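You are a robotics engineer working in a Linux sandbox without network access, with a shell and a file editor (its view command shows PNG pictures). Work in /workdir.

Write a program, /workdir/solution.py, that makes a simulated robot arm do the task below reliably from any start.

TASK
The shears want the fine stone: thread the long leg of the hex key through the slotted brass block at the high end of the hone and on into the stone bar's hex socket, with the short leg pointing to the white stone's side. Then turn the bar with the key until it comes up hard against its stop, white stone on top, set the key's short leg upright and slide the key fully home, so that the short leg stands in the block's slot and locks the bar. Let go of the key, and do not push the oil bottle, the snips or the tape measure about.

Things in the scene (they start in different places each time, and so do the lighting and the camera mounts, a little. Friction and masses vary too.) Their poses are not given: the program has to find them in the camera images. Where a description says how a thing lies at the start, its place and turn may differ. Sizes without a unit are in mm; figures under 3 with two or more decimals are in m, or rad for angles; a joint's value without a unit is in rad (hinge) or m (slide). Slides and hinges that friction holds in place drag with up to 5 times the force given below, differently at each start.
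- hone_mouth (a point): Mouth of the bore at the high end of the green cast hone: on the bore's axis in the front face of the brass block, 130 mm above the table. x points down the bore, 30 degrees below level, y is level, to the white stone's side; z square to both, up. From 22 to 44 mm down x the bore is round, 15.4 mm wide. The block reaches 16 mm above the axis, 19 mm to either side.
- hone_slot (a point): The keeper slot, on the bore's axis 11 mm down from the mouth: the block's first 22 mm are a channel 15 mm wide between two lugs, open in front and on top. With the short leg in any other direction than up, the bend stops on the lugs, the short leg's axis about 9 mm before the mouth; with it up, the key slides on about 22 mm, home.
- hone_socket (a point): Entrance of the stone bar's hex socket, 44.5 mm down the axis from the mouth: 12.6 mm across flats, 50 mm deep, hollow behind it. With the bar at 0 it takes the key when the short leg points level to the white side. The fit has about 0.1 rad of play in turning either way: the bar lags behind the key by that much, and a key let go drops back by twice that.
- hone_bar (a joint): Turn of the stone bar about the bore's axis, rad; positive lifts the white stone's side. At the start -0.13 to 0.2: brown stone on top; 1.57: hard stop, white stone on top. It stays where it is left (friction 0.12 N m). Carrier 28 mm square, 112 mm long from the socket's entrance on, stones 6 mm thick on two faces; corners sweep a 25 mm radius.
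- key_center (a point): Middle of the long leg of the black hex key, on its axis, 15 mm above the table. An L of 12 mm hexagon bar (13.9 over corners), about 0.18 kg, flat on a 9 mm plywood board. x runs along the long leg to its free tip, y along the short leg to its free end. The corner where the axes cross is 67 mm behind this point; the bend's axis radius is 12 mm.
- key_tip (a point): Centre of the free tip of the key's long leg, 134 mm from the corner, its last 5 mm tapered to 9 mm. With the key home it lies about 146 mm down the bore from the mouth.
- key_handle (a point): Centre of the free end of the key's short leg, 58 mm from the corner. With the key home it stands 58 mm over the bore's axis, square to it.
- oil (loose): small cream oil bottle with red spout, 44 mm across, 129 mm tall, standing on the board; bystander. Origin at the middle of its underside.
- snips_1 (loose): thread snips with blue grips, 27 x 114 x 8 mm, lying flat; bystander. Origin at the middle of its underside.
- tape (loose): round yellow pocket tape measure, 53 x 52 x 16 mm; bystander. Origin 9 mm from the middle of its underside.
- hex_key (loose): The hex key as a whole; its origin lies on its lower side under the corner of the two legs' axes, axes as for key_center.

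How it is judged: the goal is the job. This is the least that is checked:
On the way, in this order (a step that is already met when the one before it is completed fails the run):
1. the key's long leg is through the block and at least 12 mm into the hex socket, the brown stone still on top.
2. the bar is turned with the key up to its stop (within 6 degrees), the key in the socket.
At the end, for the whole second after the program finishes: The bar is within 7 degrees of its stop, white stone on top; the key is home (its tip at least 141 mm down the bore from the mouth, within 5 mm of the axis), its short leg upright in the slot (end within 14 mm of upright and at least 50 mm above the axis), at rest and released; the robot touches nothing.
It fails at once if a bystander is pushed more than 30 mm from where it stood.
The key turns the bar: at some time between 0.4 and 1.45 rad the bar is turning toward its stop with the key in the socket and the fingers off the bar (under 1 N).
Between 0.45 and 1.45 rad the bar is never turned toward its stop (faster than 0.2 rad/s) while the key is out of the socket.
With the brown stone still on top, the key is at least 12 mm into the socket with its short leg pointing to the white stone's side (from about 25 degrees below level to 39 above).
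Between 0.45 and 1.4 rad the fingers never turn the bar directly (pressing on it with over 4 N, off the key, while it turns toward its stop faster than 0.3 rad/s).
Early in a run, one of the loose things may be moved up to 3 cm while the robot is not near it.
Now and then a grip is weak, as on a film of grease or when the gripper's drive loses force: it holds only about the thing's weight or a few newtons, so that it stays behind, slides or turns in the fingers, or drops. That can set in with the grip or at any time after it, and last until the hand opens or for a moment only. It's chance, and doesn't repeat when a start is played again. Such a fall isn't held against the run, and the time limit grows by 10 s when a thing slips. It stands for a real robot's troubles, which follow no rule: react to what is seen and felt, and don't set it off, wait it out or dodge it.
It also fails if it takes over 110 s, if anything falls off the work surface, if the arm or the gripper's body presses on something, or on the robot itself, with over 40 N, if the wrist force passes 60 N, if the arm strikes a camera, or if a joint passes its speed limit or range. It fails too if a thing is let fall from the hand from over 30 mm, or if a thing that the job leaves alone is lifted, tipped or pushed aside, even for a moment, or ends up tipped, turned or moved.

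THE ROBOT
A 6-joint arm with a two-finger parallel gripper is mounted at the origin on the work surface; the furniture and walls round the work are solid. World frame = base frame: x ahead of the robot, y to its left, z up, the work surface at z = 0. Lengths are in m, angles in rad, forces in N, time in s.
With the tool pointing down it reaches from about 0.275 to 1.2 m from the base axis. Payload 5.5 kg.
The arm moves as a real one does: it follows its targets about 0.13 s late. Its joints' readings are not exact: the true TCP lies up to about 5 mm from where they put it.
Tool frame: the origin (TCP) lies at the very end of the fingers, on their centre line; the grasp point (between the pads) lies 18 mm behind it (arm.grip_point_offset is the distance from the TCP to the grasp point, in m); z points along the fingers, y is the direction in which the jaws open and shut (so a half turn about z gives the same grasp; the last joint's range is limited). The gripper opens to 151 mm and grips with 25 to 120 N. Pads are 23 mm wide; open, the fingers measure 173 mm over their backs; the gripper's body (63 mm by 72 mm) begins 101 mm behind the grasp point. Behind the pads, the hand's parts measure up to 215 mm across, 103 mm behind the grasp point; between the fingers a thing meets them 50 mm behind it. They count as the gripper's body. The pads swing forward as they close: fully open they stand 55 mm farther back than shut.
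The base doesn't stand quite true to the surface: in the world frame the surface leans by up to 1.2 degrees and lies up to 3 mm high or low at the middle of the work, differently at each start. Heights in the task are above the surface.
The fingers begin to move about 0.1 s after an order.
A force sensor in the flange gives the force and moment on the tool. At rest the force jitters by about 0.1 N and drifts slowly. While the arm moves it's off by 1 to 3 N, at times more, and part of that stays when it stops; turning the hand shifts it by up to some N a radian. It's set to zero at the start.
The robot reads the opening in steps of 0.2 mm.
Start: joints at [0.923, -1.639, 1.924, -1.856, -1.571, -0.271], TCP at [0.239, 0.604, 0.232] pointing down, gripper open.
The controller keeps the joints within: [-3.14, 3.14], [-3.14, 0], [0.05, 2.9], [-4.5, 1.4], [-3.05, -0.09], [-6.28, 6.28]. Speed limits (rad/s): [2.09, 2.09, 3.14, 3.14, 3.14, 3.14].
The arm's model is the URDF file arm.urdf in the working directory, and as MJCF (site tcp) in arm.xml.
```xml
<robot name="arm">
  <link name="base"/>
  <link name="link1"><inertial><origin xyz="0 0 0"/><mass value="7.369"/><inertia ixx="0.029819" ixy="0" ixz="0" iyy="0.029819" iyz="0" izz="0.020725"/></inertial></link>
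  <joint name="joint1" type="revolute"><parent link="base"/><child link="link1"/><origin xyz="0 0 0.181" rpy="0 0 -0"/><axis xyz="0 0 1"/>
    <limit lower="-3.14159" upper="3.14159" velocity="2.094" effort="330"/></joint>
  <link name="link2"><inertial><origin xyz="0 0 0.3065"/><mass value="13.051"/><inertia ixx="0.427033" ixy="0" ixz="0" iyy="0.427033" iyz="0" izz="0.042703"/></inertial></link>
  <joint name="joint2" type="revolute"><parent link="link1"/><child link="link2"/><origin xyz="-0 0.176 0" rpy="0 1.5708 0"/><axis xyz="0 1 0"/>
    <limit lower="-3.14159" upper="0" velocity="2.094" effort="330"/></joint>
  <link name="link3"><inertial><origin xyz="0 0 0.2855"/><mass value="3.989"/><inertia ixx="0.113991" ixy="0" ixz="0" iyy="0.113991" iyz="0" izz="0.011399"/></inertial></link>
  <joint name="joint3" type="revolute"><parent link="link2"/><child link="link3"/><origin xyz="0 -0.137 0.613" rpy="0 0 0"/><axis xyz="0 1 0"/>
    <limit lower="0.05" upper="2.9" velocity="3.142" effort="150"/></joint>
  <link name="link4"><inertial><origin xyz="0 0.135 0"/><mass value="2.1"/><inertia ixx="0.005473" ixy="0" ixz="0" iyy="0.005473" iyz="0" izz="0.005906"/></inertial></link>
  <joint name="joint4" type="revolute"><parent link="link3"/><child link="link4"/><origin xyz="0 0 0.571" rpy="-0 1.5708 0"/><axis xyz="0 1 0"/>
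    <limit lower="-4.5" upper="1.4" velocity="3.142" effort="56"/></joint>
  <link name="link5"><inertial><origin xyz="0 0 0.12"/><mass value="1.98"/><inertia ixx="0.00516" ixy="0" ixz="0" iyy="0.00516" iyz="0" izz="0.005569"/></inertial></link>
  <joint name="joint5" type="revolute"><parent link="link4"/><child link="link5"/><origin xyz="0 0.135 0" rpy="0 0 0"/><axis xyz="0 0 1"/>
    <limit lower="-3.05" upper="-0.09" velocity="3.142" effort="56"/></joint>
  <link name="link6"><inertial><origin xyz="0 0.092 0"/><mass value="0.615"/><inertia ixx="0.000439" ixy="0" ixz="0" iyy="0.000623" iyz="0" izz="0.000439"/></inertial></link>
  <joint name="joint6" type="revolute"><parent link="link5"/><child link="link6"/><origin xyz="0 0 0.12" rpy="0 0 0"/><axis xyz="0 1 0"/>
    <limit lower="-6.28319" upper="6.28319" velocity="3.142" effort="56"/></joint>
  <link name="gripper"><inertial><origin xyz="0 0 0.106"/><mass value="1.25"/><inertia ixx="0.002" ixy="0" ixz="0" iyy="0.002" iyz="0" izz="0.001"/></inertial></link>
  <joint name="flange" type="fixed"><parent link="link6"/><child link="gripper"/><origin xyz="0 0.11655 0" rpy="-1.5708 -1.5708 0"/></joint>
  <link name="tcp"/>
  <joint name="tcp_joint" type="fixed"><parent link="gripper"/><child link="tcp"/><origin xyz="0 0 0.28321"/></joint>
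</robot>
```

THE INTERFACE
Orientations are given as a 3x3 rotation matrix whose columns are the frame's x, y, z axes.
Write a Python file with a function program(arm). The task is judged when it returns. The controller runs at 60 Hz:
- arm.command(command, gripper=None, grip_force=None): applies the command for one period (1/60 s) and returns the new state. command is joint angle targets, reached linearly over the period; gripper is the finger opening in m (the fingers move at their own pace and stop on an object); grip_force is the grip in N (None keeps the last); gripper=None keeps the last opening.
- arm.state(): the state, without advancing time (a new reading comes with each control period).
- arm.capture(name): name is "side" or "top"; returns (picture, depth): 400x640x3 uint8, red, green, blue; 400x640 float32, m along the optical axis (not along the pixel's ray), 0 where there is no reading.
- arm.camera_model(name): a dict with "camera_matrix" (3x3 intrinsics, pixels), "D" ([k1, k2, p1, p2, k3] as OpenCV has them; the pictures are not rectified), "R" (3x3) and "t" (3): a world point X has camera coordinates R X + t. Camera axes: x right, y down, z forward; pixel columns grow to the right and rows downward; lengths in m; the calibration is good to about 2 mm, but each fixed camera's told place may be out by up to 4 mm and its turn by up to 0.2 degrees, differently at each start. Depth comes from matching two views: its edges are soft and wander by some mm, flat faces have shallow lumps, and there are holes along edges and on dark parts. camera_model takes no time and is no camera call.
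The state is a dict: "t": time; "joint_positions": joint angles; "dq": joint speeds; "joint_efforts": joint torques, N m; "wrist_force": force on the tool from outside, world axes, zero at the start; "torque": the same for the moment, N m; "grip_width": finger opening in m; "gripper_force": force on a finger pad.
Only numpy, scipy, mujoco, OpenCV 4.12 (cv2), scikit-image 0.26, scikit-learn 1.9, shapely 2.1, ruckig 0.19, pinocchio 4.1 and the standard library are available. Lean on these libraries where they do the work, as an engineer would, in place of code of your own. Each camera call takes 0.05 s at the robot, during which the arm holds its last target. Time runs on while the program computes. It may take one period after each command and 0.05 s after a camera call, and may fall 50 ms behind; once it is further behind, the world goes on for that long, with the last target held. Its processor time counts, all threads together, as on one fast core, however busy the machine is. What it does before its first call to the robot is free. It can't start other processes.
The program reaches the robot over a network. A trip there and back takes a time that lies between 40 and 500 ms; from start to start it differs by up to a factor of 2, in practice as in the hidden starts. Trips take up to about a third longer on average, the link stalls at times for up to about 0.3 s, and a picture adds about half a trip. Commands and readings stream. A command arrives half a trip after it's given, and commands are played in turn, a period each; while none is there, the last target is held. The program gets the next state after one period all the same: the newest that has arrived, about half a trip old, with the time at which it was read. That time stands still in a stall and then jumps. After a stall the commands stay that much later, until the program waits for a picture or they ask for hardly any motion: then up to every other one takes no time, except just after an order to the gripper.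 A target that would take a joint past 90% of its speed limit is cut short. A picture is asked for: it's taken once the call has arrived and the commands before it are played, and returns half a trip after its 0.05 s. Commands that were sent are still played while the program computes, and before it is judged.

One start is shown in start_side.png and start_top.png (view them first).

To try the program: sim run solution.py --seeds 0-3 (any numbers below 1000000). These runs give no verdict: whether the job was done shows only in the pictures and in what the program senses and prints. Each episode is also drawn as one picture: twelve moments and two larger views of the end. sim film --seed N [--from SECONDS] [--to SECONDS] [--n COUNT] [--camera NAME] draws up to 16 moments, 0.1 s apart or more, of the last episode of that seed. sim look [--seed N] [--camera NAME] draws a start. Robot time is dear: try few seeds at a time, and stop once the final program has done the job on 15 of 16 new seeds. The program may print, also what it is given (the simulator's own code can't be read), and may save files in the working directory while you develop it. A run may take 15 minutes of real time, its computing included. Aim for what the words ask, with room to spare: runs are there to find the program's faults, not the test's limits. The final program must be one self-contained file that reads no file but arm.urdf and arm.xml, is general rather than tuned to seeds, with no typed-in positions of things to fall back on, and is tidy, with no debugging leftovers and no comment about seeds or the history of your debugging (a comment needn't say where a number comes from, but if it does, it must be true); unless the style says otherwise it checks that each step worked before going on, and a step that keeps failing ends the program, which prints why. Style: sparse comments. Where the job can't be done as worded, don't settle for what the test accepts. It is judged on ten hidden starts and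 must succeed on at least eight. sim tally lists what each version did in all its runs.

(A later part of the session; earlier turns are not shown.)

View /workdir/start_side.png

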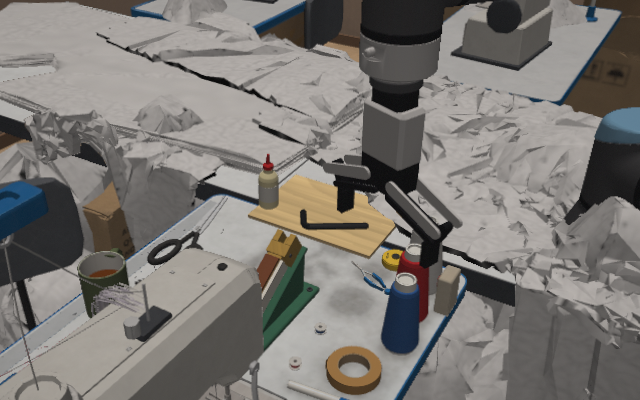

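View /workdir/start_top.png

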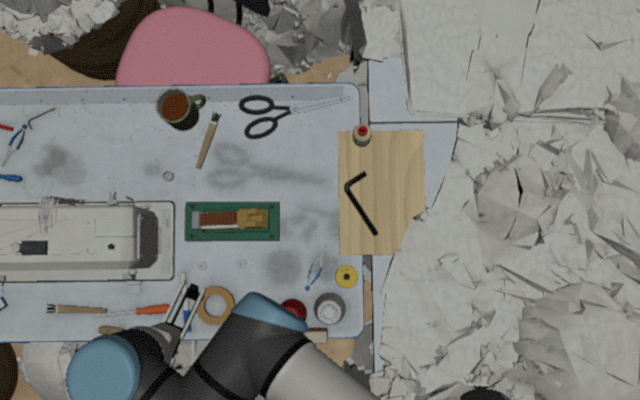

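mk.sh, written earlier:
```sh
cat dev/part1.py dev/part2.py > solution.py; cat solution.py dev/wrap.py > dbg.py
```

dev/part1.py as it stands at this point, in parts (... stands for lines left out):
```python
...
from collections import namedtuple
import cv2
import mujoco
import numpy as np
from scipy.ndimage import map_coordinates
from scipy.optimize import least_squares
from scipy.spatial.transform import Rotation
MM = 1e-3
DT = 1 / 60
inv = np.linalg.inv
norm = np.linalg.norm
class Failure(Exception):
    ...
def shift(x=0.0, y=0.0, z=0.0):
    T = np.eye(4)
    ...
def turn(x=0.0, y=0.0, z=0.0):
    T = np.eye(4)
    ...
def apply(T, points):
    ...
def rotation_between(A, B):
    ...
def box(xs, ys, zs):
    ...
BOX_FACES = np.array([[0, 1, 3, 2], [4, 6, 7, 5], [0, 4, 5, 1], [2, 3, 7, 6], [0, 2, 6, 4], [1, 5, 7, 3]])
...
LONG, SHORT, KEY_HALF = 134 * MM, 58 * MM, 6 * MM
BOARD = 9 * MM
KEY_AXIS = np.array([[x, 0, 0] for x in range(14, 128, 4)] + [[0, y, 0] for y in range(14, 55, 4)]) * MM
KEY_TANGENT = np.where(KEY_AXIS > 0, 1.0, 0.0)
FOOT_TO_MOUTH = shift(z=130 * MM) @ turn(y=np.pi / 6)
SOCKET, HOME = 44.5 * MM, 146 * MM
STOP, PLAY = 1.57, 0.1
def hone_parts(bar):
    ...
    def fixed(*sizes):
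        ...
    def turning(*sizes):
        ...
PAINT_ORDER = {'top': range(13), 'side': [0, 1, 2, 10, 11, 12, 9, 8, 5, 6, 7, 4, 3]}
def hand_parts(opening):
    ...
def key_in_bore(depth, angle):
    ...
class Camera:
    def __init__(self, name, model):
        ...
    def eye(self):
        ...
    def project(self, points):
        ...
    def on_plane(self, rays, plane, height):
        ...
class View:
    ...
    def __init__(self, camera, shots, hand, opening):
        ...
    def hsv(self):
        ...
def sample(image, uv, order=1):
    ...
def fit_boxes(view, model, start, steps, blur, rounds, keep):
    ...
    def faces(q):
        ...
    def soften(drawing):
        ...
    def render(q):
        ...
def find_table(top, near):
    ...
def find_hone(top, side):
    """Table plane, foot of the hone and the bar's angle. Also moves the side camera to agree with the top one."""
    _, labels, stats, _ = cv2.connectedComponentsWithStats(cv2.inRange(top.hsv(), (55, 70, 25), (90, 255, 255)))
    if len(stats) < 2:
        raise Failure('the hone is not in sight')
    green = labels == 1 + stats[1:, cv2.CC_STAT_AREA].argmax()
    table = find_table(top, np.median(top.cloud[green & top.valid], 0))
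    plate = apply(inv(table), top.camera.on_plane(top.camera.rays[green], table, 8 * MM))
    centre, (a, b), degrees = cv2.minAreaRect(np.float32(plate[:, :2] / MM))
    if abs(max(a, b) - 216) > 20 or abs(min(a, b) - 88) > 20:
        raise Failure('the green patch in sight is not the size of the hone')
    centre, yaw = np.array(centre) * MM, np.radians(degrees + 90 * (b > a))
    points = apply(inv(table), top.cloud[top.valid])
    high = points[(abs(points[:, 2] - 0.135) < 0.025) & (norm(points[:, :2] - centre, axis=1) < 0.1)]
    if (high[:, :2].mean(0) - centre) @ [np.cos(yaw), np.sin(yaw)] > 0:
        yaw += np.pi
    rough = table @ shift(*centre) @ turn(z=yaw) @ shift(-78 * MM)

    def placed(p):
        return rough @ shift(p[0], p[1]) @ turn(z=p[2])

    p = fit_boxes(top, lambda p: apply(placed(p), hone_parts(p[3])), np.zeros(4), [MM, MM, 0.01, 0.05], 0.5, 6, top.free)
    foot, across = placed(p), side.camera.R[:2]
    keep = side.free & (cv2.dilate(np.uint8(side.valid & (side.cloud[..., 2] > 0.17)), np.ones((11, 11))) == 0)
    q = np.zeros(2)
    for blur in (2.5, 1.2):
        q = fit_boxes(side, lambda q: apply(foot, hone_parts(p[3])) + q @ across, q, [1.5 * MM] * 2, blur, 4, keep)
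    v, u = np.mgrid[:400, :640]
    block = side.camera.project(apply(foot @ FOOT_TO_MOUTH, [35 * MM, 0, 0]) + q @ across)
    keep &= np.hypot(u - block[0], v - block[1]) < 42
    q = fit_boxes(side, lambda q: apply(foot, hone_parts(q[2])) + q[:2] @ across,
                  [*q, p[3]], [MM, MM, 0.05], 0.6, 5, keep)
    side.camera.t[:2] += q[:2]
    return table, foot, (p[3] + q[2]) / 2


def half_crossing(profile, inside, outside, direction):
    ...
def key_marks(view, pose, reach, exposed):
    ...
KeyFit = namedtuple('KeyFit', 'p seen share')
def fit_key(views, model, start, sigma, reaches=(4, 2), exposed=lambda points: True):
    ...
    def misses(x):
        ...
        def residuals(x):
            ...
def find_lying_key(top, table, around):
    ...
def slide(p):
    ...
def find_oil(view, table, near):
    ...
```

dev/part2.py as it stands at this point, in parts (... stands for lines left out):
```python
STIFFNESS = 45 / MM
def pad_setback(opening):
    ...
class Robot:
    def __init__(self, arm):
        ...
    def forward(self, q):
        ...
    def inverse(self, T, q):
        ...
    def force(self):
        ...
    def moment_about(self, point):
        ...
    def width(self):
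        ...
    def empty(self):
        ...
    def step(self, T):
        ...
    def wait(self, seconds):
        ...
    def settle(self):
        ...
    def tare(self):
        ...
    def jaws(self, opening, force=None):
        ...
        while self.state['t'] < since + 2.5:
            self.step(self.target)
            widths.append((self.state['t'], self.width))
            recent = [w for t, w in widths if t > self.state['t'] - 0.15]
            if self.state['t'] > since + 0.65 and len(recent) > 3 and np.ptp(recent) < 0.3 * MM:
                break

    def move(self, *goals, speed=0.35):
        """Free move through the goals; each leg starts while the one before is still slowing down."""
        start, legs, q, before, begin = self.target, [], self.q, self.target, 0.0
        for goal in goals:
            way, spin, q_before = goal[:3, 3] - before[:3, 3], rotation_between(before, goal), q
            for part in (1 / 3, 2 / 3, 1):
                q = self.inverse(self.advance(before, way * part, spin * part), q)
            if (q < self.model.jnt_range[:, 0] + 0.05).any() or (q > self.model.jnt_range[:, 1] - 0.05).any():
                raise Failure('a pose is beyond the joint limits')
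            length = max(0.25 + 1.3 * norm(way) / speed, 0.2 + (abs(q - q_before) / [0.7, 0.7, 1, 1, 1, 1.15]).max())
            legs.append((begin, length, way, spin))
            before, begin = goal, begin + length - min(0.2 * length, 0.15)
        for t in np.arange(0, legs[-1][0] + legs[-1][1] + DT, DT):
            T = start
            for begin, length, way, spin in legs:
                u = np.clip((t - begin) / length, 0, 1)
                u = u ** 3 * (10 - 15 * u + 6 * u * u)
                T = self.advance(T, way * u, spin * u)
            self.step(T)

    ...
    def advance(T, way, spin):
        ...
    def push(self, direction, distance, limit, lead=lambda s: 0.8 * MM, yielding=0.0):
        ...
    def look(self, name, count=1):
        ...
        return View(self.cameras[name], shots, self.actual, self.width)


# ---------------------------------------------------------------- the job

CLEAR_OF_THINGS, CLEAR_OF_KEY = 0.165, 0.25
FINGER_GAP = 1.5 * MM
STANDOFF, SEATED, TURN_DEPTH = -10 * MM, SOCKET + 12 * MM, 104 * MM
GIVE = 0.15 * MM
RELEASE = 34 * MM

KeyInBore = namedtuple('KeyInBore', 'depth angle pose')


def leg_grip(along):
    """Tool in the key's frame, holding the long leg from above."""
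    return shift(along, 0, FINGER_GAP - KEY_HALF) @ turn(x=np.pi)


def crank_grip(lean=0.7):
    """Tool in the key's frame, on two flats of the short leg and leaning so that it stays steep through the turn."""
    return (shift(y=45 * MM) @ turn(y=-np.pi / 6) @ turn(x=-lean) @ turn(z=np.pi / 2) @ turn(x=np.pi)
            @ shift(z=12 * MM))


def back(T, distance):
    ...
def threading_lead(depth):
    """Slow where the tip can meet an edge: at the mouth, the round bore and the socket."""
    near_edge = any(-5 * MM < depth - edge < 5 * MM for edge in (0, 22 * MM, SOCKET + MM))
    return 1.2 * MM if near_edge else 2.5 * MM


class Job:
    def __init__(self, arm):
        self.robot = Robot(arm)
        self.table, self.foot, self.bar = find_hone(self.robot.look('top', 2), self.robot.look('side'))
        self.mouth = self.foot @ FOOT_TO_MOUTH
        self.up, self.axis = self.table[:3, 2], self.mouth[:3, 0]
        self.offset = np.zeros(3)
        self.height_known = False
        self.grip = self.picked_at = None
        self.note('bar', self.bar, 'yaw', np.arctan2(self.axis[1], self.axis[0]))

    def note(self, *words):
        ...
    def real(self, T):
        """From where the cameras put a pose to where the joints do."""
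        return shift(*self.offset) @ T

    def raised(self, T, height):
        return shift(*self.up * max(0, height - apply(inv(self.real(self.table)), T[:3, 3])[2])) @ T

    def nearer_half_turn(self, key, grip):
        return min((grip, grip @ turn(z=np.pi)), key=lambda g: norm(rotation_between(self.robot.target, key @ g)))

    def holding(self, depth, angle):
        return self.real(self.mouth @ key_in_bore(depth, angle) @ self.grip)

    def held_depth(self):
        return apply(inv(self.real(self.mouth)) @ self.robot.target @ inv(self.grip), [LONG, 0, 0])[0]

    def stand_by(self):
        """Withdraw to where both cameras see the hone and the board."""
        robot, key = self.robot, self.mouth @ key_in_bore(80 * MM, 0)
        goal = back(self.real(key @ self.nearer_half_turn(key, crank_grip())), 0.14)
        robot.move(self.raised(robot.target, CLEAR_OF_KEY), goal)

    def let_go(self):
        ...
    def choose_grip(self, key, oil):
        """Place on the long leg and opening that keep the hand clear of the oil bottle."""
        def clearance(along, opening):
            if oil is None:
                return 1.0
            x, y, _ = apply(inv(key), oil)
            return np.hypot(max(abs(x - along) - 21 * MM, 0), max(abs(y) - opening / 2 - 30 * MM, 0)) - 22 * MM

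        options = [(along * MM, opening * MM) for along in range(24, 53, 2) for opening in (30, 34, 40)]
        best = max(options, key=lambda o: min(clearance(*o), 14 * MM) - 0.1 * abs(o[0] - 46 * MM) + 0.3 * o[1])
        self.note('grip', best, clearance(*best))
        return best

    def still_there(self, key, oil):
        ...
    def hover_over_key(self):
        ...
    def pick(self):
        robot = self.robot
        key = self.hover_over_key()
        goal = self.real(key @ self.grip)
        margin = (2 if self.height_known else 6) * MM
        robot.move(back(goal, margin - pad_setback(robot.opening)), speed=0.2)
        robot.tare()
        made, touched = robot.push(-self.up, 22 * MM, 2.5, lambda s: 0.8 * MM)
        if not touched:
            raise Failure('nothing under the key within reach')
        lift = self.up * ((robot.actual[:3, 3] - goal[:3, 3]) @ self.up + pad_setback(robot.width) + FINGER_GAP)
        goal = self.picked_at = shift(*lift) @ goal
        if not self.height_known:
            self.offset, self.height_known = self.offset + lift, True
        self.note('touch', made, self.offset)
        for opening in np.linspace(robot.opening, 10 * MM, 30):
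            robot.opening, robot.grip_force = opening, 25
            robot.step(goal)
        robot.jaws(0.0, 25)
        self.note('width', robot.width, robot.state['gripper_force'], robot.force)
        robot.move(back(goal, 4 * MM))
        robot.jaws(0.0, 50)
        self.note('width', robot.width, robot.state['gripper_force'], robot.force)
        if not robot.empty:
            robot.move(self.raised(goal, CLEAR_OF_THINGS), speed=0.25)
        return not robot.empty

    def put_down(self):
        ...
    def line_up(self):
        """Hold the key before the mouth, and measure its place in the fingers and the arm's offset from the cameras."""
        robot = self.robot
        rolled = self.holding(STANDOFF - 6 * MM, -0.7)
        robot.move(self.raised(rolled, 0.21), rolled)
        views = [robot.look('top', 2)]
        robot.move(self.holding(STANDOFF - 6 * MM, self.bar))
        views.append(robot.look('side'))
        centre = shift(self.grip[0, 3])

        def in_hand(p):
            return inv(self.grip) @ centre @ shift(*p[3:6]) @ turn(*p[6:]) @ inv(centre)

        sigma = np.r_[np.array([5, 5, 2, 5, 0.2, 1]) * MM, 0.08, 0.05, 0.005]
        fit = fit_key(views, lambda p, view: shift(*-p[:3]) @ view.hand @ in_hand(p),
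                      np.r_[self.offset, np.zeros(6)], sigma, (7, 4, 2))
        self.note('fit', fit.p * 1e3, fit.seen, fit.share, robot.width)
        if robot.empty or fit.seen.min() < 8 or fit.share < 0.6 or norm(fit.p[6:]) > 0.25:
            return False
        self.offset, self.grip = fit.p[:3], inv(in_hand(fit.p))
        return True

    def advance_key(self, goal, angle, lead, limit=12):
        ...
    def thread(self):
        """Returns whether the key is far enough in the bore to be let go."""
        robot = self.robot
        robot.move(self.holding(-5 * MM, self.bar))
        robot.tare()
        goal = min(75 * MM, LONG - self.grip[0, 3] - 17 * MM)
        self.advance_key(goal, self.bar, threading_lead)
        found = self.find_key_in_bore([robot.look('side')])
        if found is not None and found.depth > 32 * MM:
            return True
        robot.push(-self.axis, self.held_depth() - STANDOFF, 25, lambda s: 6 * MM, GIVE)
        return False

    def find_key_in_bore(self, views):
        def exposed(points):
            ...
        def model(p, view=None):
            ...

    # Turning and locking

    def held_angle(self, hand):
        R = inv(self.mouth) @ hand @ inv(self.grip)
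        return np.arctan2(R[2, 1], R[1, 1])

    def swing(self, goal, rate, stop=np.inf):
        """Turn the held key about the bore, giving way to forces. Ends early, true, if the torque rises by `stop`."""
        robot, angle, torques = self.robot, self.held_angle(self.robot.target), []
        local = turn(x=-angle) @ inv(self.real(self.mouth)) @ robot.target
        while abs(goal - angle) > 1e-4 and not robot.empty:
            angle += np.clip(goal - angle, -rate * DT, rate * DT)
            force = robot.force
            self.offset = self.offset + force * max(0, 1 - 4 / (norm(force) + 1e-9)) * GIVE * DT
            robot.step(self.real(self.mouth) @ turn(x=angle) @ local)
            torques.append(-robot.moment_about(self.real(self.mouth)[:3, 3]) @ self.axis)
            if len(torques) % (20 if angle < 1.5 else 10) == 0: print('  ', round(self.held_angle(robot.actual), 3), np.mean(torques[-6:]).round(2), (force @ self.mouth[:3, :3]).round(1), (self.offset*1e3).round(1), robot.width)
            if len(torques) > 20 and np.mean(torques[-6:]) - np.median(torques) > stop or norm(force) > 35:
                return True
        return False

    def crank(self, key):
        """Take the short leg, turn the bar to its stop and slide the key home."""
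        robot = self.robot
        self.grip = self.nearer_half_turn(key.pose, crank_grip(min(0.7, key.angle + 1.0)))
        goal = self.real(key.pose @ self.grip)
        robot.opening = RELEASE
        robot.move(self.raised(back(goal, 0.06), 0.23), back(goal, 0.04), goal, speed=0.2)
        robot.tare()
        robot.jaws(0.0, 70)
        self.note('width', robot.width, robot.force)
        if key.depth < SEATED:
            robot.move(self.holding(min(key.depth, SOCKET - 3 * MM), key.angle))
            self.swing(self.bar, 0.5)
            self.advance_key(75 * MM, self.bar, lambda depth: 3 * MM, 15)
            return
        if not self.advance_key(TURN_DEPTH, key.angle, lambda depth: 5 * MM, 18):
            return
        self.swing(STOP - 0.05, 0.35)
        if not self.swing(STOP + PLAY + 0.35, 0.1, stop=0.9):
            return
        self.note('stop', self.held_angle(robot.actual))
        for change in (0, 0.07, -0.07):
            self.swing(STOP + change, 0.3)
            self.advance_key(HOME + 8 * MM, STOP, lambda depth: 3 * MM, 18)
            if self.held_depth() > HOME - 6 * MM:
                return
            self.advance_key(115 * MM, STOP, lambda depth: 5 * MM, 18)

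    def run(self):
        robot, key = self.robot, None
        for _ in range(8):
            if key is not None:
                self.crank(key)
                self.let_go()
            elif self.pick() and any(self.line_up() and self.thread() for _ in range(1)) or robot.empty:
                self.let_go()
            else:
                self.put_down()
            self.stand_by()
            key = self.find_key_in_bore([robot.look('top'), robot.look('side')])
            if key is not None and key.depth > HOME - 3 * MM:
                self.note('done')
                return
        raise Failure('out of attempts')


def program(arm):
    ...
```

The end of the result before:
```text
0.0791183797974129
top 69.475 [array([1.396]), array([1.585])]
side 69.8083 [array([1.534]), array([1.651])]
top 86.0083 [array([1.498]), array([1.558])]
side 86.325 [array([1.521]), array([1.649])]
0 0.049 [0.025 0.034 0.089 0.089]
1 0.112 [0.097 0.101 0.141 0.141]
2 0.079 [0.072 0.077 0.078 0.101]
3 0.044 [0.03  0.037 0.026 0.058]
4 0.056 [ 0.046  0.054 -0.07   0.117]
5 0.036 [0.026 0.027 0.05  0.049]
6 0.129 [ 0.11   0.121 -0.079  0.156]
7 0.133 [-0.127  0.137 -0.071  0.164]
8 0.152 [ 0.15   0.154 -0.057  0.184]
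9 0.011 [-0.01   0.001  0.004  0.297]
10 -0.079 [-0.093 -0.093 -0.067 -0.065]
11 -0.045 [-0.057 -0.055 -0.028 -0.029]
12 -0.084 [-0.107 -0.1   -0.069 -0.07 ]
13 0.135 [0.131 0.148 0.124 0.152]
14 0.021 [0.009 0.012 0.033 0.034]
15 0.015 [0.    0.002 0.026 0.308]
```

```bash
cd /workdir; python3 - <<'E'
import re
s=open('dev/part1.py').read()
s=s.replace("np.zeros(4), [MM, MM, 0.01, 0.05], 0.5, 6, top.free)","[0, 0, 0, 0.05], [MM, MM, 0.01, 0.05], 0.5, 8, top.free)")
open('dev/part1.py','w').write(s)
s=open('dev/part2.py').read()
def rep(a,b):
    global s
    assert s.count(a)==1,a
    s=s.replace(a,b)
def fn(name,new):
    global s
    m=re.search(r'^( *)def %s\(.*?(?=\n\n+\1?(def |class |# |@))'%name,s,re.S|re.M); s=s[:m.start()]+new.rstrip('\n')+s[m.end():]
rep('''            way, spin, q_before = goal[:3, 3] - before[:3, 3], rotation_between(before, goal), q
            for part in (1 / 3, 2 / 3, 1):
                q = self.inverse(self.advance(before, way * part, spin * part), q)
''','''            way, spin, travel = goal[:3, 3] - before[:3, 3], rotation_between(before, goal), 0
            for part in (1 / 3, 2 / 3, 1):
                q, q_before = self.inverse(self.advance(before, way * part, spin * part), q), q
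                travel = np.maximum(travel, 3 * abs(q - q_before))
''')
rep("(abs(q - q_before) / [0.7, 0.7, 1, 1, 1, 1.15])","(travel / [0.8, 0.8, 1.2, 1.2, 1.2, 1.25])")
fn('crank_grip','''def crank_grip(lean=np.pi / 4):
    """Tool in the key's frame on the short leg: jaws along the bore, leaning so that it ends the turn above level."""
    return shift(y=45 * MM) @ turn(x=-lean) @ turn(z=np.pi / 2) @ turn(x=np.pi) @ shift(z=12 * MM)
''')
rep("RELEASE = 34 * MM","RELEASE, LOOSE = 34 * MM, 17 * MM")
rep('''        self.table, self.foot, self.bar = find_hone(self.robot.look('top', 2), self.robot.look('side'))
''','''        top, side = self.robot.look('top', 2), self.robot.look('side')
        self.table, self.foot, self.bar = find_hone(top, side)
''')
rep('''        self.offset = np.zeros(3)
        self.height_known = False
''','''        # The table's height is known better beforehand than the depth pictures give it.
        middle = apply(self.foot, [-0.08, 0, 0])
        self.offset = np.array([0, 0, -0.75 * middle[2]])
        self.note('heights', middle[2], apply(find_table(side, middle), [*middle[:2], 0])[2])
        self.height_known = self.at_stop = False
''')
fn('nearer_half_turn','''    def nearer_half_turn(self, key, grip):
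        def cost(option):
            wrist = self.robot.inverse(key @ option, self.robot.q)[5]
            return abs(wrist - self.robot.q[5]) + 5 * max(0, abs(wrist) - 2.8)

        return min((grip, grip @ turn(z=np.pi)), key=cost)
''')
rep('''self.mouth @ key_in_bore(80 * MM, 0)
        goal = back(self.real(key @ self.nearer_half_turn(key, crank_grip())), 0.14)''','''self.mouth @ key_in_bore(80 * MM, 0) @ turn(y=-np.pi / 6)
        goal = back(self.real(key @ self.nearer_half_turn(key, crank_grip(0.7))), 0.14)''')
rep("margin = (2 if self.height_known else 6) * MM","margin = (1.5 if self.height_known else 6.5) * MM")
rep('''        for opening in np.linspace(robot.opening, 10 * MM, 30):
            robot.opening, robot.grip_force = opening, 25
            robot.step(goal)
        robot.jaws(0.0, 25)
        self.note('width', robot.width, robot.state['gripper_force'], robot.force)
''','''        robot.step(goal)
        robot.clamp(25)
''')
rep('''    def move(self''','''    def clamp(self, force):
        """Close gently on the key."""
        self.grip_force = force
        for self.opening in np.arange(self.opening, 10 * MM, -0.8 * MM):
            self.step(self.target)
        self.jaws(0.0, force)

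    def move(self''')
rep('''        robot.move(self.raised(rolled, 0.21), rolled)
''','''        level = self.foot @ inv(self.grip[:3, :3] @ np.eye(4)[:3]) if False else self.foot @ self.grip
        level[:3, 3] = rolled[:3, 3]
        robot.move(level, rolled)
        if robot.empty:
            return False
'''.replace("self.foot @ inv(self.grip[:3, :3] @ np.eye(4)[:3]) if False else ",""))
fn('swing','''    def swing(self, goal, rate, stop=np.inf):
        """Turn the held key about the bore. Ends early, and true, if the torque rises by `stop`."""
        robot, angle, torques = self.robot, self.held_angle(self.robot.target), []
        local = turn(x=-angle) @ inv(self.real(self.mouth)) @ robot.target
        while abs(goal - angle) > 1e-4 and not robot.empty:
            angle += np.clip(goal - angle, -rate * DT, rate * DT)
            tangent = (self.mouth @ turn(x=angle))[:3, 2]
            binding = robot.force - tangent * (robot.force @ tangent)
            self.offset = self.offset + binding * max(0, 1 - 4 / (norm(binding) + 1e-9)) * GIVE * DT
            robot.step(self.real(self.mouth) @ turn(x=angle) @ local)
            torques.append(-robot.moment_about(self.real(self.mouth)[:3, 3]) @ self.axis)
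            if len(torques) % (30 if angle < 1.5 else 15) == 0: print('  ', round(self.held_angle(robot.actual), 3), np.mean(torques[-6:]).round(2), (robot.force @ (self.mouth@turn(x=angle))[:3, :3]).round(1), (self.offset*1e3).round(1), robot.width, round(robot.state['gripper_force']))
            if len(torques) > 20 and np.mean(torques[-8:]) - np.median(torques) > stop or norm(robot.force) > 35:
                return True
        return False
''')
fn('crank','''    def take_short_leg(self, key):
        robot = self.robot
        self.grip = self.nearer_half_turn(key.pose, crank_grip(min(np.pi / 4, key.angle + 1.0)))
        goal = self.real(key.pose @ self.grip)
        robot.opening = RELEASE
        robot.move(self.raised(back(goal, 0.05), 0.22), back(goal, 0.04), goal, speed=0.2)
        robot.tare()

    def slide_key(self, goal, limit=12):
        """Move the key along the bore with the jaws loose about its short leg, so that it cannot wedge."""
        self.robot.jaws(LOOSE, 25)
        start = self.held_depth()
        sign = np.sign(goal - start)
        _, blocked = self.robot.push(self.axis * sign, abs(goal - start), limit,
                                     lambda s: 2.5 * MM if start + sign * s > 118 * MM else 5 * MM)
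        self.note('slid', self.held_depth(), blocked, self.robot.force @ self.mouth[:3, :3])
        return not blocked

    def seat(self, key):
        """Finish threading a key that was let go short of the socket."""
        self.robot.clamp(40)
        self.robot.move(self.holding(min(key.depth, SOCKET - 3 * MM), key.angle))
        self.swing(self.bar, 0.5)
        self.advance_key(75 * MM, self.bar, lambda depth: 2.5 * MM, 15)

    def turn_and_lock(self, key):
        robot = self.robot
        if not self.at_stop:
            if not self.slide_key(TURN_DEPTH) and self.held_depth() > 115 * MM:
                return
            robot.clamp(40)
            self.note('width', robot.width, robot.force)
            self.swing(min(key.angle, STOP - 0.35), 0.4)
            self.swing(STOP - 0.02, 0.4)
            if not self.swing(STOP + PLAY + 0.35, 0.12, stop=0.6):
                return
            self.at_stop = self.held_angle(robot.actual) > STOP + PLAY / 2
            self.note('stop', self.held_angle(robot.actual))
        for change in (0, 0.1, -0.1):
            if robot.opening:
                robot.clamp(40)
            self.swing(STOP + change, 0.4)
            self.slide_key(HOME + 10 * MM)
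            if self.held_depth() > HOME - 4 * MM:
                return
            self.slide_key(114 * MM)
''')
rep('''                self.crank(key)
''','''                self.take_short_leg(key)
                self.seat(key) if key.depth < SEATED else self.turn_and_lock(key)
''')
rep("if key is not None and key.depth > HOME - 3 * MM:","if self.at_stop and key is not None and key.depth > HOME - 3 * MM:")
open('dev/part2.py','w').write(s)
E
sh mk.sh; sim run dbg.py --seeds 2-3
```

```text
seed 2: ran (103.43 s, 1.63 s of it while the program computed)
  peaks (forces smoothed over 0.04 s; joint_speed as a share of its limit): {'wrist_N': 32.51, 'joint_speed': 0.68}
  printed:
    /workdir/dev/logs/350757.pkl
      0.7 s heights 0.005350467376387975 -0.004909234901489768
      0.7 s bar 0.08942003638894358 yaw 1.528546046303337
      1.5 s grip (0.046, 0.04) 0.061433818803518385
      4.6 s still KeyFit(p=array([-0.017,  0.005,  0.003]), seen=array([40]), share=np.float64(0.9523809523809523)) [0.001 0.001 0.   ]
      7.7 s grip (0.046, 0.04) 0.04406834235804157
     15.4 s touch 0.008788865696860914 [ 0.     0.    -0.005]
     17.7 s width 0.007328 55.791928711951186 [-0.196  0.081 -2.475]
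     24.9 s fit [-2.628  2.532 -4.67  -1.761 -0.003 -0.61  -9.204  4.022  0.438] [17 23] 0.9302325581395349 0.007328
     39.5 s pushed 0.06922327799554476 False [-0.602  1.334  0.043] 0.007328
     39.8 s bore 6.05 [68.761 86.764 -0.002 -0.011 -0.281  0.439] [12] 1.0
     44.2 s bore 25.608482 [ 71.199 -26.911   0.146  -0.579 -10.789   0.123] [24 23] 0.9791666666666666
     48.2 s slid 0.07946806857554245 True [-12.573   4.573   0.663]
     49.1 s width 0.013282 [ 0.99   2.244 -1.529]
       0.069 -0.01 [ 0.7 -1.  -0.2] [-2.6  2.5 -4.7] 0.013282 5
       0.262 0.44 [-0.4  2.5  0.4] [-2.6  2.5 -4.7] 0.010076 43
       0.453 0.48 [ 1.1 -0.1 -4.1] [-2.6  2.5 -4.7] 0.010076 42
       0.663 0.35 [ 1.7 -0.9 -3.8] [-2.6  2.5 -4.7] 0.010076 42
       0.86 0.25 [ 1.9 -1.2 -3.3] [-2.6  2.5 -4.7] 0.010076 42
       1.06 0.01 [ 1.1 -2.1 -2.3] [-2.6  2.5 -4.7] 0.010076 42
       1.26 0.11 [ 2.  -2.7 -2.8] [-2.6  2.5 -4.7] 0.010076 42
       1.528 -0.05 [ 1.9 -3.  -1.6] [-2.6  2.5 -4.7] 0.010076 42
       1.575 -0.11 [ 2.6 -4.4 -2.3] [-2.6  2.5 -4.7] 0.010076 42
       1.604 0.05 [ 3.  -4.2 -2.1] [-2.6  2.5 -4.7] 0.010076 42
       1.635 0.05 [ 2.2 -4.  -2.3] [-2.6  2.5 -4.8] 0.010076 42
       1.664 0.06 [ 2.  -4.  -2.3] [-2.6  2.5 -4.8] 0.010076 42
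       1.694 0.0 [ 2.2 -4.1 -2.4] [-2.6  2.5 -4.8] 0.010076 42
       1.724 0.06 [ 2.  -4.5 -2.5] [-2.6  2.5 -4.8] 0.010076 42
       1.755 0.05 [ 1.7 -4.6 -2.1] [-2.6  2.5 -4.8] 0.010076 42
       1.784 0.1 [ 1.8 -3.8 -2.1] [-2.6  2.5 -4.9] 0.010076 42
       1.815 -0.02 [ 1.6 -4.  -1.4] [-2.7  2.5 -4.9] 0.010076 42
       1.845 0.11 [ 1.6 -4.1 -1.8] [-2.7  2.5 -4.9] 0.010076 42
       1.873 0.26 [ 1.3 -3.9 -3.3] [-2.7  2.5 -4.9] 0.010076 42
       1.89 0.25 [ 2.4 -4.5 -4.3] [-2.7  2.5 -4.9] 0.010076 41
       1.922 0.15 [ 2.4 -3.8 -5.4] [-2.7  2.5 -4.9] 0.010076 41
       1.951 0.33 [ 1.7 -4.2 -7.3] [-2.7  2.5 -5. ] 0.010076 41
     61.3 s bore 23.30326 [  78.867 1883.555   -0.471    0.083   -1.773    6.789] [16 22] 0.8636363636363636
     66.0 s slid 0.08195580093522487 True [-14.018  -2.005   3.12 ]
     66.8 s width 0.010305 [  2.879 -13.107  14.627]
       1.881 -0.24 [-18.5   8.9   4. ] [-2.6  2.1 -4.5] 0.010305 41
       1.804 -0.43 [-13.1   4.7   1.7] [-2.6  1.8 -4.1] 0.010305 40
       1.704 -0.12 [-7.6  2.7 -0.1] [-2.6  1.6 -3.9] 0.010305 40
       1.601 -0.09 [ 1.3 -0.5  0.4] [-2.6  1.6 -3.9] 0.010305 40
       1.404 -0.21 [0.4 0.9 0.6] [-2.6  1.6 -3.9] 0.010305 40
       1.303 0.38 [ 0.1  1.3 -0.5] [-2.6  1.6 -3.9] 0.010305 40
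       1.396 0.43 [ 0.8 -0.2 -1.4] [-2.6  1.6 -3.9] 0.010305 40
       1.53 0.27 [ 0.4  0.2 -0.5] [-2.6  1.6 -3.9] 0.010305 40
       1.573 0.29 [ 1.4 -0.3 -0.6] [-2.6  1.6 -3.9] 0.010305 40
       1.603 0.41 [ 1.4 -1.  -1.4] [-2.6  1.6 -3.9] 0.010305 40
       1.63 0.56 [ 1.6 -0.2 -1.9] [-2.6  1.6 -3.9] 0.010305 40
       1.663 0.68 [ 1.3 -0.8 -3. ] [-2.6  1.6 -3.9] 0.010305 40
       1.693 0.74 [ 1.2 -0.4 -3.9] [-2.6  1.6 -3.9] 0.010305 40
       1.722 0.53 [ 1.8 -1.2 -3.9] [-2.6  1.6 -3.9] 0.010305 40
       1.75 0.61 [ 1.8 -1.3 -4.1] [-2.6  1.6 -3.9] 0.010305 40
       1.78 0.62 [ 1.8 -1.3 -4.5] [-2.6  1.6 -3.9] 0.010305 40
       1.814 0.78 [ 1.8 -1.4 -7.2] [-2.6  1.6 -3.9] 0.010076 40
       1.843 0.83 [ 1.8 -1.6 -8.2] [-2.6  1.6 -3.9] 0.010076 40
       1.873 1.01 [  1.9  -1.5 -11.3] [-2.6  1.6 -3.9] 0.010076 40
       1.903 0.86 [  2.6  -2.9 -13.2] [-2.6  1.6 -3.9] 0.010076 40
       1.935 0.97 [  2.   -3.2 -15.3] [-2.6  1.6 -3.9] 0.010076 40
       1.964 1.06 [  2.1  -3.5 -16.3] [-2.6  1.6 -3.9] 0.010076 41
     77.6 s bore 22.299644 [  80.312 1948.319   -0.486    0.114   -2.106    4.896] [18 21] 0.9285714285714286
     82.4 s slid 0.08443070948782884 True [-12.686  -1.705   2.712]
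     83.2 s width 0.010305 [  4.357 -12.711  13.549]
       1.942 -0.31 [-18.    9.7   5.5] [-2.6  1.3 -3.5] 0.010305 41
       1.855 -0.04 [-12.6   4.2   0.7] [-2.5  1.  -3.1] 0.010305 40
       1.789 -0.14 [-10.1   3.1   0.3] [-2.5  0.8 -2.9] 0.010305 40
       1.69 -0.22 [-5.8  2.4  0.4] [-2.5  0.7 -2.8] 0.010305 40
       1.499 -0.1 [ 0.9 -0.2  0.4] [-2.5  0.7 -2.8] 0.010305 40
       1.278 0.46 [ 0.3  0.6 -1.5] [-2.5  0.7 -2.8] 0.010305 40
       1.372 0.46 [ 0.8  0.4 -1.2] [-2.5  0.7 -2.8] 0.010305 40
       1.506 0.38 [ 1.8 -0.1 -0.4] [-2.5  0.7 -2.8] 0.010305 40
       1.565 0.22 [ 1.5  0.1 -0.4] [-2.5  0.7 -2.8] 0.010305 40
       1.597 0.29 [ 1.6 -0.6 -0.9] [-2.5  0.7 -2.8] 0.010305 40
       1.626 0.48 [ 2.  -0.1 -1.7] [-2.5  0.7 -2.8] 0.010305 40
       1.657 0.71 [ 1.9 -0.2 -3.3] [-2.5  0.7 -2.8] 0.010305 40
       1.686 0.7 [ 2.1 -0.9 -4.2] [-2.5  0.7 -2.8] 0.010305 40
       1.717 0.65 [ 1.7 -1.5 -4.3] [-2.5  0.7 -2.8] 0.010305 40
       1.745 0.7 [ 2.  -0.9 -4. ] [-2.5  0.7 -2.8] 0.010305 40
       1.777 0.66 [ 2.1 -1.4 -4.8] [-2.5  0.7 -2.8] 0.010076 40
       1.803 0.73 [ 1.9 -1.4 -6.4] [-2.5  0.7 -2.8] 0.010076 40
       1.838 0.8 [ 2.2 -1.3 -9.2] [-2.5  0.7 -2.8] 0.010076 40
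       1.868 0.93 [  1.9  -2.2 -12. ] [-2.5  0.7 -2.8] 0.010076 40
       1.897 1.3 [  2.7  -2.1 -14.9] [-2.5  0.7 -2.8] 0.010076 40
     89.2 s stop 1.8995552856388542
       1.931 1.1 [  2.2  -0.7 -16.1] [-2.5  0.7 -2.8] 0.010076 40
       1.885 0.13 [ 1.7  0.7 -2.2] [-2.5  0.7 -2.8] 0.010076 42
       1.787 -0.15 [ 2.3 -1.2 -4. ] [-2.5  0.7 -2.8] 0.010076 42
     97.6 s slid 0.15262415330196943 True [-13.079   0.355   3.691]
    101.7 s bore 8.8 [ 145.801 1569.361   -0.008   -0.081   -2.403    0.029] [8 9] 0.9444444444444444
    101.7 s done
seed 3: ran (71.35 s, 1.44 s of it while the program computed)
  peaks (forces smoothed over 0.04 s; joint_speed as a share of its limit): {'wrist_N': 21.83, 'joint_speed': 0.62}
  printed:
    /workdir/dev/logs/343851.pkl
      0.5 s heights -0.0006984095875415784 0.0027707559284984125
      0.5 s bar 0.11497067839224653 yaw 1.6110430989888358
      1.4 s grip (0.046, 0.04) 0.02228255984857542
      4.5 s still KeyFit(p=array([ 0.008, -0.02 , -0.012]), seen=array([23]), share=np.float64(1.0)) [0.001 0.002 0.   ]
      8.3 s grip (0.046, 0.04) 0.034258383414764115
     18.1 s touch 0.01172208130592915 [ 0.     0.    -0.003]
     20.4 s width 0.007328 55.769342734711245 [ 0.199  0.4   -1.988]
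     26.1 s fit [  0.93    3.54   -1.552   2.075   0.011  -0.944 -36.494   8.196   0.412] [19 23] 0.9545454545454546 0.007328
     40.4 s pushed 0.07304589570106886 False [-0.617  1.873  0.152] 0.007328
     40.7 s bore 6.05 [ 72.938 107.339  -0.07   -0.001  -0.      1.329] [9] 0.9
     45.1 s bore 24.2 [75.36  -6.173  0.235 -0.512 -8.469 -1.446] [23 21] 0.9565217391304348
     50.1 s slid 0.10399999999999998 False [-9.988  3.45   1.186]
     50.9 s width 0.010534 [ -8.815 -11.478  11.003]
       0.083 0.09 [ 0.5  0.1 -0.3] [ 0.6  3.  -1.2] 0.010534 40
       0.283 0.17 [ 0.9 -1.7 -2.1] [ 0.6  3.  -1.2] 0.010534 40
       0.477 0.46 [ 1.3 -1.1 -2.5] [ 0.6  3.  -1.2] 0.010534 40
       0.673 0.09 [ 1.3 -3.5 -2.2] [ 0.6  3.  -1.2] 0.010305 40
       0.877 -0.02 [ 0.8 -5.1 -2.9] [ 0.6  3.  -1.3] 0.010305 40
       1.063 -0.1 [ 0.2 -6.1 -2.5] [ 0.7  3.  -1.4] 0.010305 40
       1.277 -0.44 [ 0.5 -6.6 -2.1] [ 0.7  2.9 -1.5] 0.010305 40
       1.534 -0.63 [-1.9 -4.2 -2.1] [ 0.7  2.8 -1.6] 0.010305 40
       1.573 -0.66 [-1.3 -5.7 -2.6] [ 0.7  2.8 -1.7] 0.010305 40
       1.605 -0.58 [-1.  -6.3 -2.8] [ 0.7  2.7 -1.7] 0.010305 40
       1.636 -0.64 [-0.7 -5.9 -2.7] [ 0.7  2.7 -1.8] 0.010305 40
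       1.663 -0.7 [-1.2 -5.6 -2.6] [ 0.7  2.6 -1.9] 0.010305 40
       1.695 -0.78 [-1.  -5.9 -2.6] [ 0.7  2.6 -1.9] 0.010305 40
       1.722 -0.8 [-0.8 -5.3 -2.7] [ 0.7  2.6 -2. ] 0.010305 40
       1.751 -0.7 [-1.  -5.2 -4.3] [ 0.7  2.5 -2. ] 0.010305 40
       1.787 -0.42 [-0.8 -5.2 -7.3] [ 0.7  2.5 -2. ] 0.010305 40
       1.817 -0.24 [  0.4  -5.6 -11.4] [ 0.7  2.5 -2.1] 0.010305 40
       1.844 -0.22 [ -0.3  -6.1 -13.7] [ 0.7  2.4 -2.1] 0.010305 40
       1.877 -0.04 [ -0.1  -6.6 -17.4] [ 0.7  2.4 -2.2] 0.010305 40
       1.907 -0.23 [ -0.4  -6.6 -16.7] [ 0.6  2.4 -2.2] 0.010305 41
     58.2 s stop 1.9209595090933067
       1.95 -0.54 [ -1.4   1.  -13.9] [ 0.6  2.3 -2.3] 0.010076 42
       1.874 -1.28 [-1.5 -0.5 -1.4] [ 0.6  2.3 -2.3] 0.010076 43
       1.8 -1.27 [-1.6  0.5 -4.4] [ 0.6  2.3 -2.3] 0.010076 43
     65.4 s slid 0.15336599428200196 True [-13.011  -0.558   0.531]
     69.6 s bore 8.8 [ 146.29  1575.926   -0.011   -0.092   -1.495    0.028] [9 9] 1.0
     69.6 s done
seed 2 drawn, picture: /workdir/pics/film_23_2.png
seed 3 drawn, picture: /workdir/pics/film_23_3.png
2 run
```

```bash
cd /workdir; cat > dev/ed.py <<'E'
import re
class Ed:
    def __init__(s,p): s.p=p; s.s=open(p).read()
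    def rep(s,a,b):
        assert s.s.count(a)==1,(s.s.count(a),a); s.s=s.s.replace(a,b)
    def fn(s,name,new):
        m=re.search(r'^( *)def %s\(.*?(?=\n\n+\1?(def |class |# |@)|\n\n\n)'%name,s.s,re.S|re.M)
        s.s=s.s[:m.start()]+new.rstrip('\n')+s.s[m.end()+(0 if new else 2):]
    def save(s): open(s.p,'w').write(s.s)
E
python3 - <<'E'
import sys; sys.path.insert(0,'dev')
from ed import Ed
e=Ed('dev/part2.py')
e.fn('moment_about','')
e.rep("abs(o[0] - 46 * MM)","abs(o[0] - 36 * MM)")
e.rep("goal = min(75 * MM, LONG - self.grip[0, 3] - 17 * MM)","goal = min(84 * MM, LONG - self.grip[0, 3] - 17 * MM)")
e.rep("return 1.2 * MM if near_edge else 2.5 * MM","return 1.2 * MM if near_edge else 2.5 * MM if depth < SEATED else 3.5 * MM")
e.fn('swing','''    def swing(self, goal, rate, stop=30):
        """Turn the held key about the bore. Ends early, and true, if the resistance rises by `stop` newtons."""
        robot, angle, resistance = self.robot, self.held_angle(self.robot.target), []
        local = turn(x=-angle) @ inv(self.real(self.mouth)) @ robot.target
        while abs(goal - angle) > 1e-4 and not robot.empty:
            angle += np.clip(goal - angle, -rate * DT, rate * DT)
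            tangent = (self.mouth @ turn(x=angle))[:3, 2]
            binding = robot.force - tangent * (robot.force @ tangent)
            self.offset = self.offset + binding * max(0, 1 - 4 / (norm(binding) + 1e-9)) * GIVE * DT
            robot.step(self.real(self.mouth) @ turn(x=angle) @ local)
            resistance.append(-robot.force @ tangent)
            if len(resistance) % (60 if angle < 1.5 else 20) == 0: print('  ', round(self.held_angle(robot.actual), 3), (robot.force @ (self.mouth@turn(x=angle))[:3, :3]).round(1), (self.offset*1e3).round(1), robot.width, round(robot.state['gripper_force']))
            if np.mean(resistance[-4:]) - np.median(resistance) > stop or norm(robot.force) > 40:
                return True
        return False
''')
e.fn('turn_and_lock','''    def turn_bar(self, key):
        robot = self.robot
        if key.depth > CLEAR_OF_LUGS:
            self.slide_key(CLEAR_OF_LUGS - 8 * MM)
            if self.held_depth() > CLEAR_OF_LUGS:
                return
        robot.clamp(40)
        self.note('width', robot.width, robot.force)
        self.swing(min(key.angle, STOP - 0.5), 0.4)
        self.swing(STOP, 0.4)
        felt = self.swing(STOP + 0.55, 0.14, stop=8)
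        self.at_stop = felt and self.held_angle(robot.actual) > STOP + PLAY
        self.note('stop', self.held_angle(robot.actual), felt)

    def lock_bar(self):
        robot = self.robot
        for change in (0.02, 0.13, -0.09):
            if self.held_depth() > CLEAR_OF_LUGS + 4 * MM:
                self.slide_key(CLEAR_OF_LUGS)
            if robot.opening:
                robot.clamp(25)
            self.swing(STOP + change, 0.4)
            robot.grip_force = 25
            self.advance_key(CLEAR_OF_LUGS, STOP, lambda depth: 4 * MM, 18)
            self.slide_key(HOME + 10 * MM)
            if robot.opening == 0 or self.held_depth() > HOME - 2 * MM:
                return
''')
e.rep("lambda s: 2.5 * MM if start + sign * s > 118 * MM else 5 * MM)","lambda s: 3.5 * MM, GIVE)")
e.rep("STANDOFF, SEATED, TURN_DEPTH = -10 * MM, SOCKET + 12 * MM, 104 * MM","STANDOFF, SEATED, CLEAR_OF_LUGS = -10 * MM, SOCKET + 12 * MM, 112 * MM")
e.rep('''                self.seat(key) if key.depth < SEATED else self.turn_and_lock(key)
''','''                if key.depth < SEATED:
                    self.seat(key)
                elif not self.at_stop:
                    self.turn_bar(key)
                if self.at_stop:
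                    self.lock_bar()
''')
e.save()
E
sh mk.sh; sim run dbg.py --seeds 4-7
```

```text
seed 4: stopped at 6.54 s: the force at the wrist passed 60 N (6.54 s, 0.91 s of it while the program computed)
  peaks (forces smoothed over 0.04 s; joint_speed as a share of its limit): {'wrist_N': 75.91, 'joint_speed': 0.4}
  printed:
    /workdir/dev/logs/344222.pkl
      0.7 s heights -0.003086690025789549 0.0036412213721629012
      0.7 s bar 0.14375226127511787 yaw 1.3227313665784872
      1.6 s grip (0.036000000000000004, 0.04) 0.12221029851303222
      4.8 s still KeyFit(p=array([0.   , 0.002, 0.013]), seen=array([41]), share=np.float64(0.9761904761904762)) [ 0.001 -0.001 -0.   ]
seed 5: stopped at 130.01 s: out of time (130.01 s, 2.19 s of it while the program computed)
  peaks (forces smoothed over 0.04 s; joint_speed as a share of its limit): {'wrist_N': 19.18, 'joint_speed': 0.56}
  printed:
    /workdir/dev/logs/342962.pkl
      0.7 s heights -0.00510992963344619 0.0009438725027162199
      0.7 s bar 0.03724677485785904 yaw 1.4847970829631425
      1.4 s grip (0.024, 0.04) 0.011316452983935493
      4.8 s still KeyFit(p=array([ 0.001, -0.001,  0.   ]), seen=array([10]), share=np.float64(1.0)) [ 0.005 -0.003 -0.   ]
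      9.9 s touch 0.007475250331561803 [ 0.    -0.     0.004]
     12.2 s width 0.007557 55.01819631858683 [-0.325  0.101 -2.227]
     17.6 s fit [-0.628  3.973  6.227  2.238  0.006  0.182 19.566 -2.146  4.475] [18 32] 1.0 0.007557
     31.7 s pushed 0.08399999999999999 False [-0.536  0.218 -0.987] 0.007557
     32.0 s bore 6.5559006 [  21.604 -250.685   -0.058    0.063    2.857  -27.23 ] [5] 0.2777777777777778
     43.1 s put (0.093, False)
     47.0 s bore 2.8039227 [  130.407 -1397.193    -0.011     0.013    -0.26      0.016] [1 1] 0.08333333333333333
     47.3 s grip (0.024, 0.04) 0.010573576955323016
     52.9 s touch 0.0047707686951523505 [-0.001  0.004  0.006]
     55.3 s width 0.007328 55.76659988805659 [ 0.166 -0.08  -2.229]
     60.6 s fit [-0.664  4.436  6.031 -0.992  0.002  0.294  9.299 -2.241 -3.457] [17 31] 1.0 0.007328
     74.9 s pushed 0.08399999999999996 False [-0.379 -0.294 -0.638] 0.007328
     75.2 s bore 5.5644293 [  21.804 -238.244    0.027    0.005    3.112  -27.359] [5] 0.2777777777777778
     86.0 s put (0.093, False)
     89.9 s bore 2.3783877 [142.347 479.997   0.007  -0.006  -0.124   0.162] [0 4] 0.2222222222222222
     90.2 s grip (0.024, 0.04) 0.009697591771735951
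     95.8 s touch 0.004615606195262678 [-0.001  0.004  0.006]
     98.3 s width 0.013282 3.759509101510048 [-0.448  0.531 -0.928]
    102.9 s bore 2.28697 [  130.239 -1397.04     -0.011     0.012    -0.238     0.02 ] [1 1] 0.08333333333333333
    103.2 s grip (0.024, 0.04) 0.008765354106395794
    108.8 s touch 0.0046470596534465645 [-0.001  0.004  0.006]
    111.1 s width 0.007328 55.75703074335479 [-0.174 -0.093 -2.527]
    116.4 s fit [-0.547  4.587  5.72  -1.082  0.003  0.331  7.504 -3.619 -2.906] [17 31] 1.0 0.007328
    119.1 s pushed -0.0004560882685835377 True [-12.966   0.051   0.537] 0.007099
    119.4 s bore 15.909042 [  20.497 -265.776    0.79    -0.521  -13.737   -9.556] [23] 0.71875
    125.6 s put (0.093, False)
    129.6 s bore 1.8903534 [  131.658 -1395.577    -0.028    -0.006    -0.272     0.158] [1 1] 0.08333333333333333
seed 6: ran (85.17 s, 1.6 s of it while the program computed)
  peaks (forces smoothed over 0.04 s; joint_speed as a share of its limit): {'wrist_N': 22.98, 'joint_speed': 0.68}
  printed:
    /workdir/dev/logs/316584.pkl
      0.5 s heights -0.0032007227561622565 0.008897035475913669
      0.5 s bar 0.08207837366311319 yaw 1.5057049065843362
      1.4 s grip (0.036000000000000004, 0.04) 1.0
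      4.2 s still KeyFit(p=array([-0.   , -0.001, -0.008]), seen=array([36]), share=np.float64(0.972972972972973)) None
      8.1 s touch 0.004729349616076631 [ 0.    -0.     0.006]
     10.4 s width 0.007328 55.71794449497247 [-0.353  0.257 -2.518]
     17.2 s fit [ 1.701  0.374  5.823  0.008  0.002 -0.046  0.086 -7.096 -0.095] [ 0 14] 0.32558139534883723 0.007328
     25.0 s put (0.093, False)
     29.0 s bore 1.6681619 [142.388 685.182  -0.008   0.003   0.036   0.007] [0 3] 0.16666666666666666
     29.3 s grip (0.036000000000000004, 0.04) 0.04495112253207436
     34.3 s touch 0.0030555075195845714 [ 0.    -0.     0.006]
     36.7 s width 0.007328 55.80874076389591 [-0.473 -0.185 -2.48 ]
     43.2 s fit [  0.621   3.963   5.751  -3.261   0.003  -0.495 -17.38   -1.799   0.451] [15 29] 1.0 0.007328
     57.2 s pushed 0.0777462288925668 False [-0.638  1.757  0.849] 0.007328
     57.6 s bore 6.05 [77.657 82.572 -0.012 -0.009 -0.197  0.403] [11] 1.0
     61.8 s bore 22.323044 [79.932 17.926  0.359 -0.599 -9.605 -2.261] [21 21] 1.0
     65.3 s width 0.010305 [-2.693  0.124  1.881]
       0.307 [-0.7  0.5 -0.8] [0.6 4.  5.8] 0.010305 40
       0.68 [ 1.  -5.  -1.8] [0.6 4.  5.7] 0.010305 40
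       1.076 [ 0.8 -9.2 -1.8] [0.9 3.8 5.3] 0.010305 40
       1.533 [ -0.9 -10.4  -1.2] [1.  3.2 4.3] 0.010305 40
       1.603 [ -1.5 -10.5  -1.5] [0.9 3.  4. ] 0.010305 40
       1.649 [-2.1 -9.4 -1. ] [0.9 2.8 3.8] 0.010305 40
       1.698 [-1.9 -9.4 -0.9] [0.8 2.6 3.6] 0.010305 41
       1.744 [-1.9 -9.4 -2.8] [0.7 2.5 3.4] 0.010305 40
       1.79 [-1.3 -8.5 -4.9] [0.7 2.3 3.2] 0.010305 40
       1.837 [-0.9 -8.1 -7.4] [0.6 2.2 3. ] 0.010305 40
     71.8 s stop 1.8703998295402224 True
       1.918 [ -1.   -6.2 -14.1] [0.5 2.  2.8] 0.010305 40
       1.834 [-2.  -4.9 -4.7] [0.5 2.  2.8] 0.010305 41
     75.5 s pushed 0.11200000000000003 False [-6.851  3.44   2.128] 0.010305
     79.4 s slid 0.14814256494130973 True [-14.978   2.579  -3.628]
     83.5 s bore 8.8 [ 145.786 1566.778    0.1      0.336    1.538   -0.342] [9 9] 1.0
     83.5 s done
seed 7: ran (109.22 s, 1.56 s of it while the program computed)
  peaks (forces smoothed over 0.04 s; joint_speed as a share of its limit): {'wrist_N': 23.27, 'joint_speed': 0.68}
  printed:
    /workdir/dev/logs/317457.pkl
      0.7 s heights 0.005569194989645492 0.003580404365643673
      0.7 s bar 0.1372578617800505 yaw 1.4049264965491521
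      1.6 s grip (0.036000000000000004, 0.04) 0.08663845206816717
      4.6 s still KeyFit(p=array([ 0.001,  0.   , -0.004]), seen=array([30]), share=np.float64(1.0)) [-0.004  0.003  0.   ]
     10.4 s touch 0.007682480574164828 [-0.    -0.    -0.004]
     12.6 s width 0.007328 55.69536604087762 [-0.288 -0.207 -2.807]
     19.7 s fit [  1.813  -0.981  -2.903   3.477   0.     -1.303 -44.315  18.126  -3.756] [17 29] 0.9787234042553191 0.007328
     36.8 s pushed 0.08400000000000003 False [-1.107  2.043  1.855] 0.007328
     37.2 s bore 6.05 [ 83.472 133.121   0.033  -0.034  -0.807   0.489] [11] 1.0
     41.5 s bore 21.813042 [85.31  79.392  0.274 -0.249 -2.667 -1.553] [19 20] 0.975
     45.4 s width 0.010305 [-2.772  1.221  1.723]
       0.352 [-1.2  3.7 -1.3] [ 1.8 -1.  -2.9] 0.010305 41
       0.739 [-1.8  3.1 -1.8] [ 1.8 -1.  -2.9] 0.010305 41
       1.139 [-2.1  1.8 -1.7] [ 1.8 -1.  -2.9] 0.010305 40
       1.396 [-1.6 -0.5 -0.7] [ 1.8 -1.  -2.9] 0.010305 40
       1.558 [-2.4  0.  -0.2] [ 1.8 -1.  -2.9] 0.010305 40
       1.614 [-1.7 -1.4  0.5] [ 1.8 -1.  -2.9] 0.010305 40
       1.656 [-1.6 -1.8 -0.1] [ 1.8 -1.  -2.9] 0.010305 40
       1.708 [-1.3 -1.7 -0.1] [ 1.8 -1.  -2.9] 0.010305 40
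       1.755 [-1.1 -2.4  0.4] [ 1.8 -1.  -2.9] 0.010305 40
       1.8 [-0.9 -2.1 -0.1] [ 1.8 -1.  -2.9] 0.010305 40
       1.848 [-0.2 -2.1 -1.9] [ 1.8 -1.  -2.9] 0.010305 40
       1.895 [ 0.5 -1.9 -3.5] [ 1.8 -1.  -2.9] 0.010305 40
       1.941 [ 0.9 -2.7 -4.5] [ 1.8 -1.  -2.9] 0.010305 41
       1.985 [ 0.5 -2.9 -5.1] [ 1.8 -1.  -2.9] 0.010305 40
       2.035 [ 1.4 -3.7 -5.9] [ 1.8 -1.  -2.9] 0.010305 40
     53.1 s stop 2.071302473821471 False
     57.5 s bore 20.930006 [  85.925 1520.498   -0.092    0.037    4.742    0.028] [19 14] 0.825
     62.0 s width 0.0 [-0.123  0.173  0.168]
     62.0 s stop 1.5204769146172543 False
     65.9 s bore 20.920712 [  85.931 1520.256   -0.087    0.049    4.906   -0.242] [18 14] 0.8
     70.2 s width 0.0 [ 0.223 -0.139 -0.115]
     70.2 s stop 1.5202432513801232 False
     74.2 s bore 20.936943 [  85.881 1522.373   -0.123    0.032    4.721    0.027] [18 14] 0.8
     78.5 s width 0.0 [ 0.219 -0.074 -0.121]
     78.5 s stop 1.5223674436565566 False
     82.5 s bore 20.93544 [  85.93  1520.018   -0.081    0.044    4.864    0.097] [18 14] 0.8
     86.9 s width 0.0 [-0.139 -0.033 -0.197]
     86.9 s stop 1.5199900524810488 False
     90.8 s bore 20.941628 [  85.957 1519.782   -0.106    0.038    4.745   -0.383] [18 14] 0.8
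     95.3 s width 0.0 [0.022 0.055 0.042]
     95.3 s stop 1.5197980724737896 False
     99.2 s bore 20.92418 [  85.923 1520.055   -0.08     0.058    5.01    -0.421] [18 14] 0.8
    103.5 s width 0.0 [-0.327 -0.199 -0.134]
    103.5 s stop 1.5200663883261787 False
    107.4 s bore 20.933823 [  85.919 1519.423   -0.072    0.078    5.252   -0.95 ] [18 14] 0.8
    Stopped: out of attempts
seed 4 drawn, picture: /workdir/pics/film_27_4.png
seed 5 drawn, picture: /workdir/pics/film_27_5.png
seed 6 drawn, picture: /workdir/pics/film_27_6.png
seed 7 drawn, picture: /workdir/pics/film_27_7.png
4 run
```

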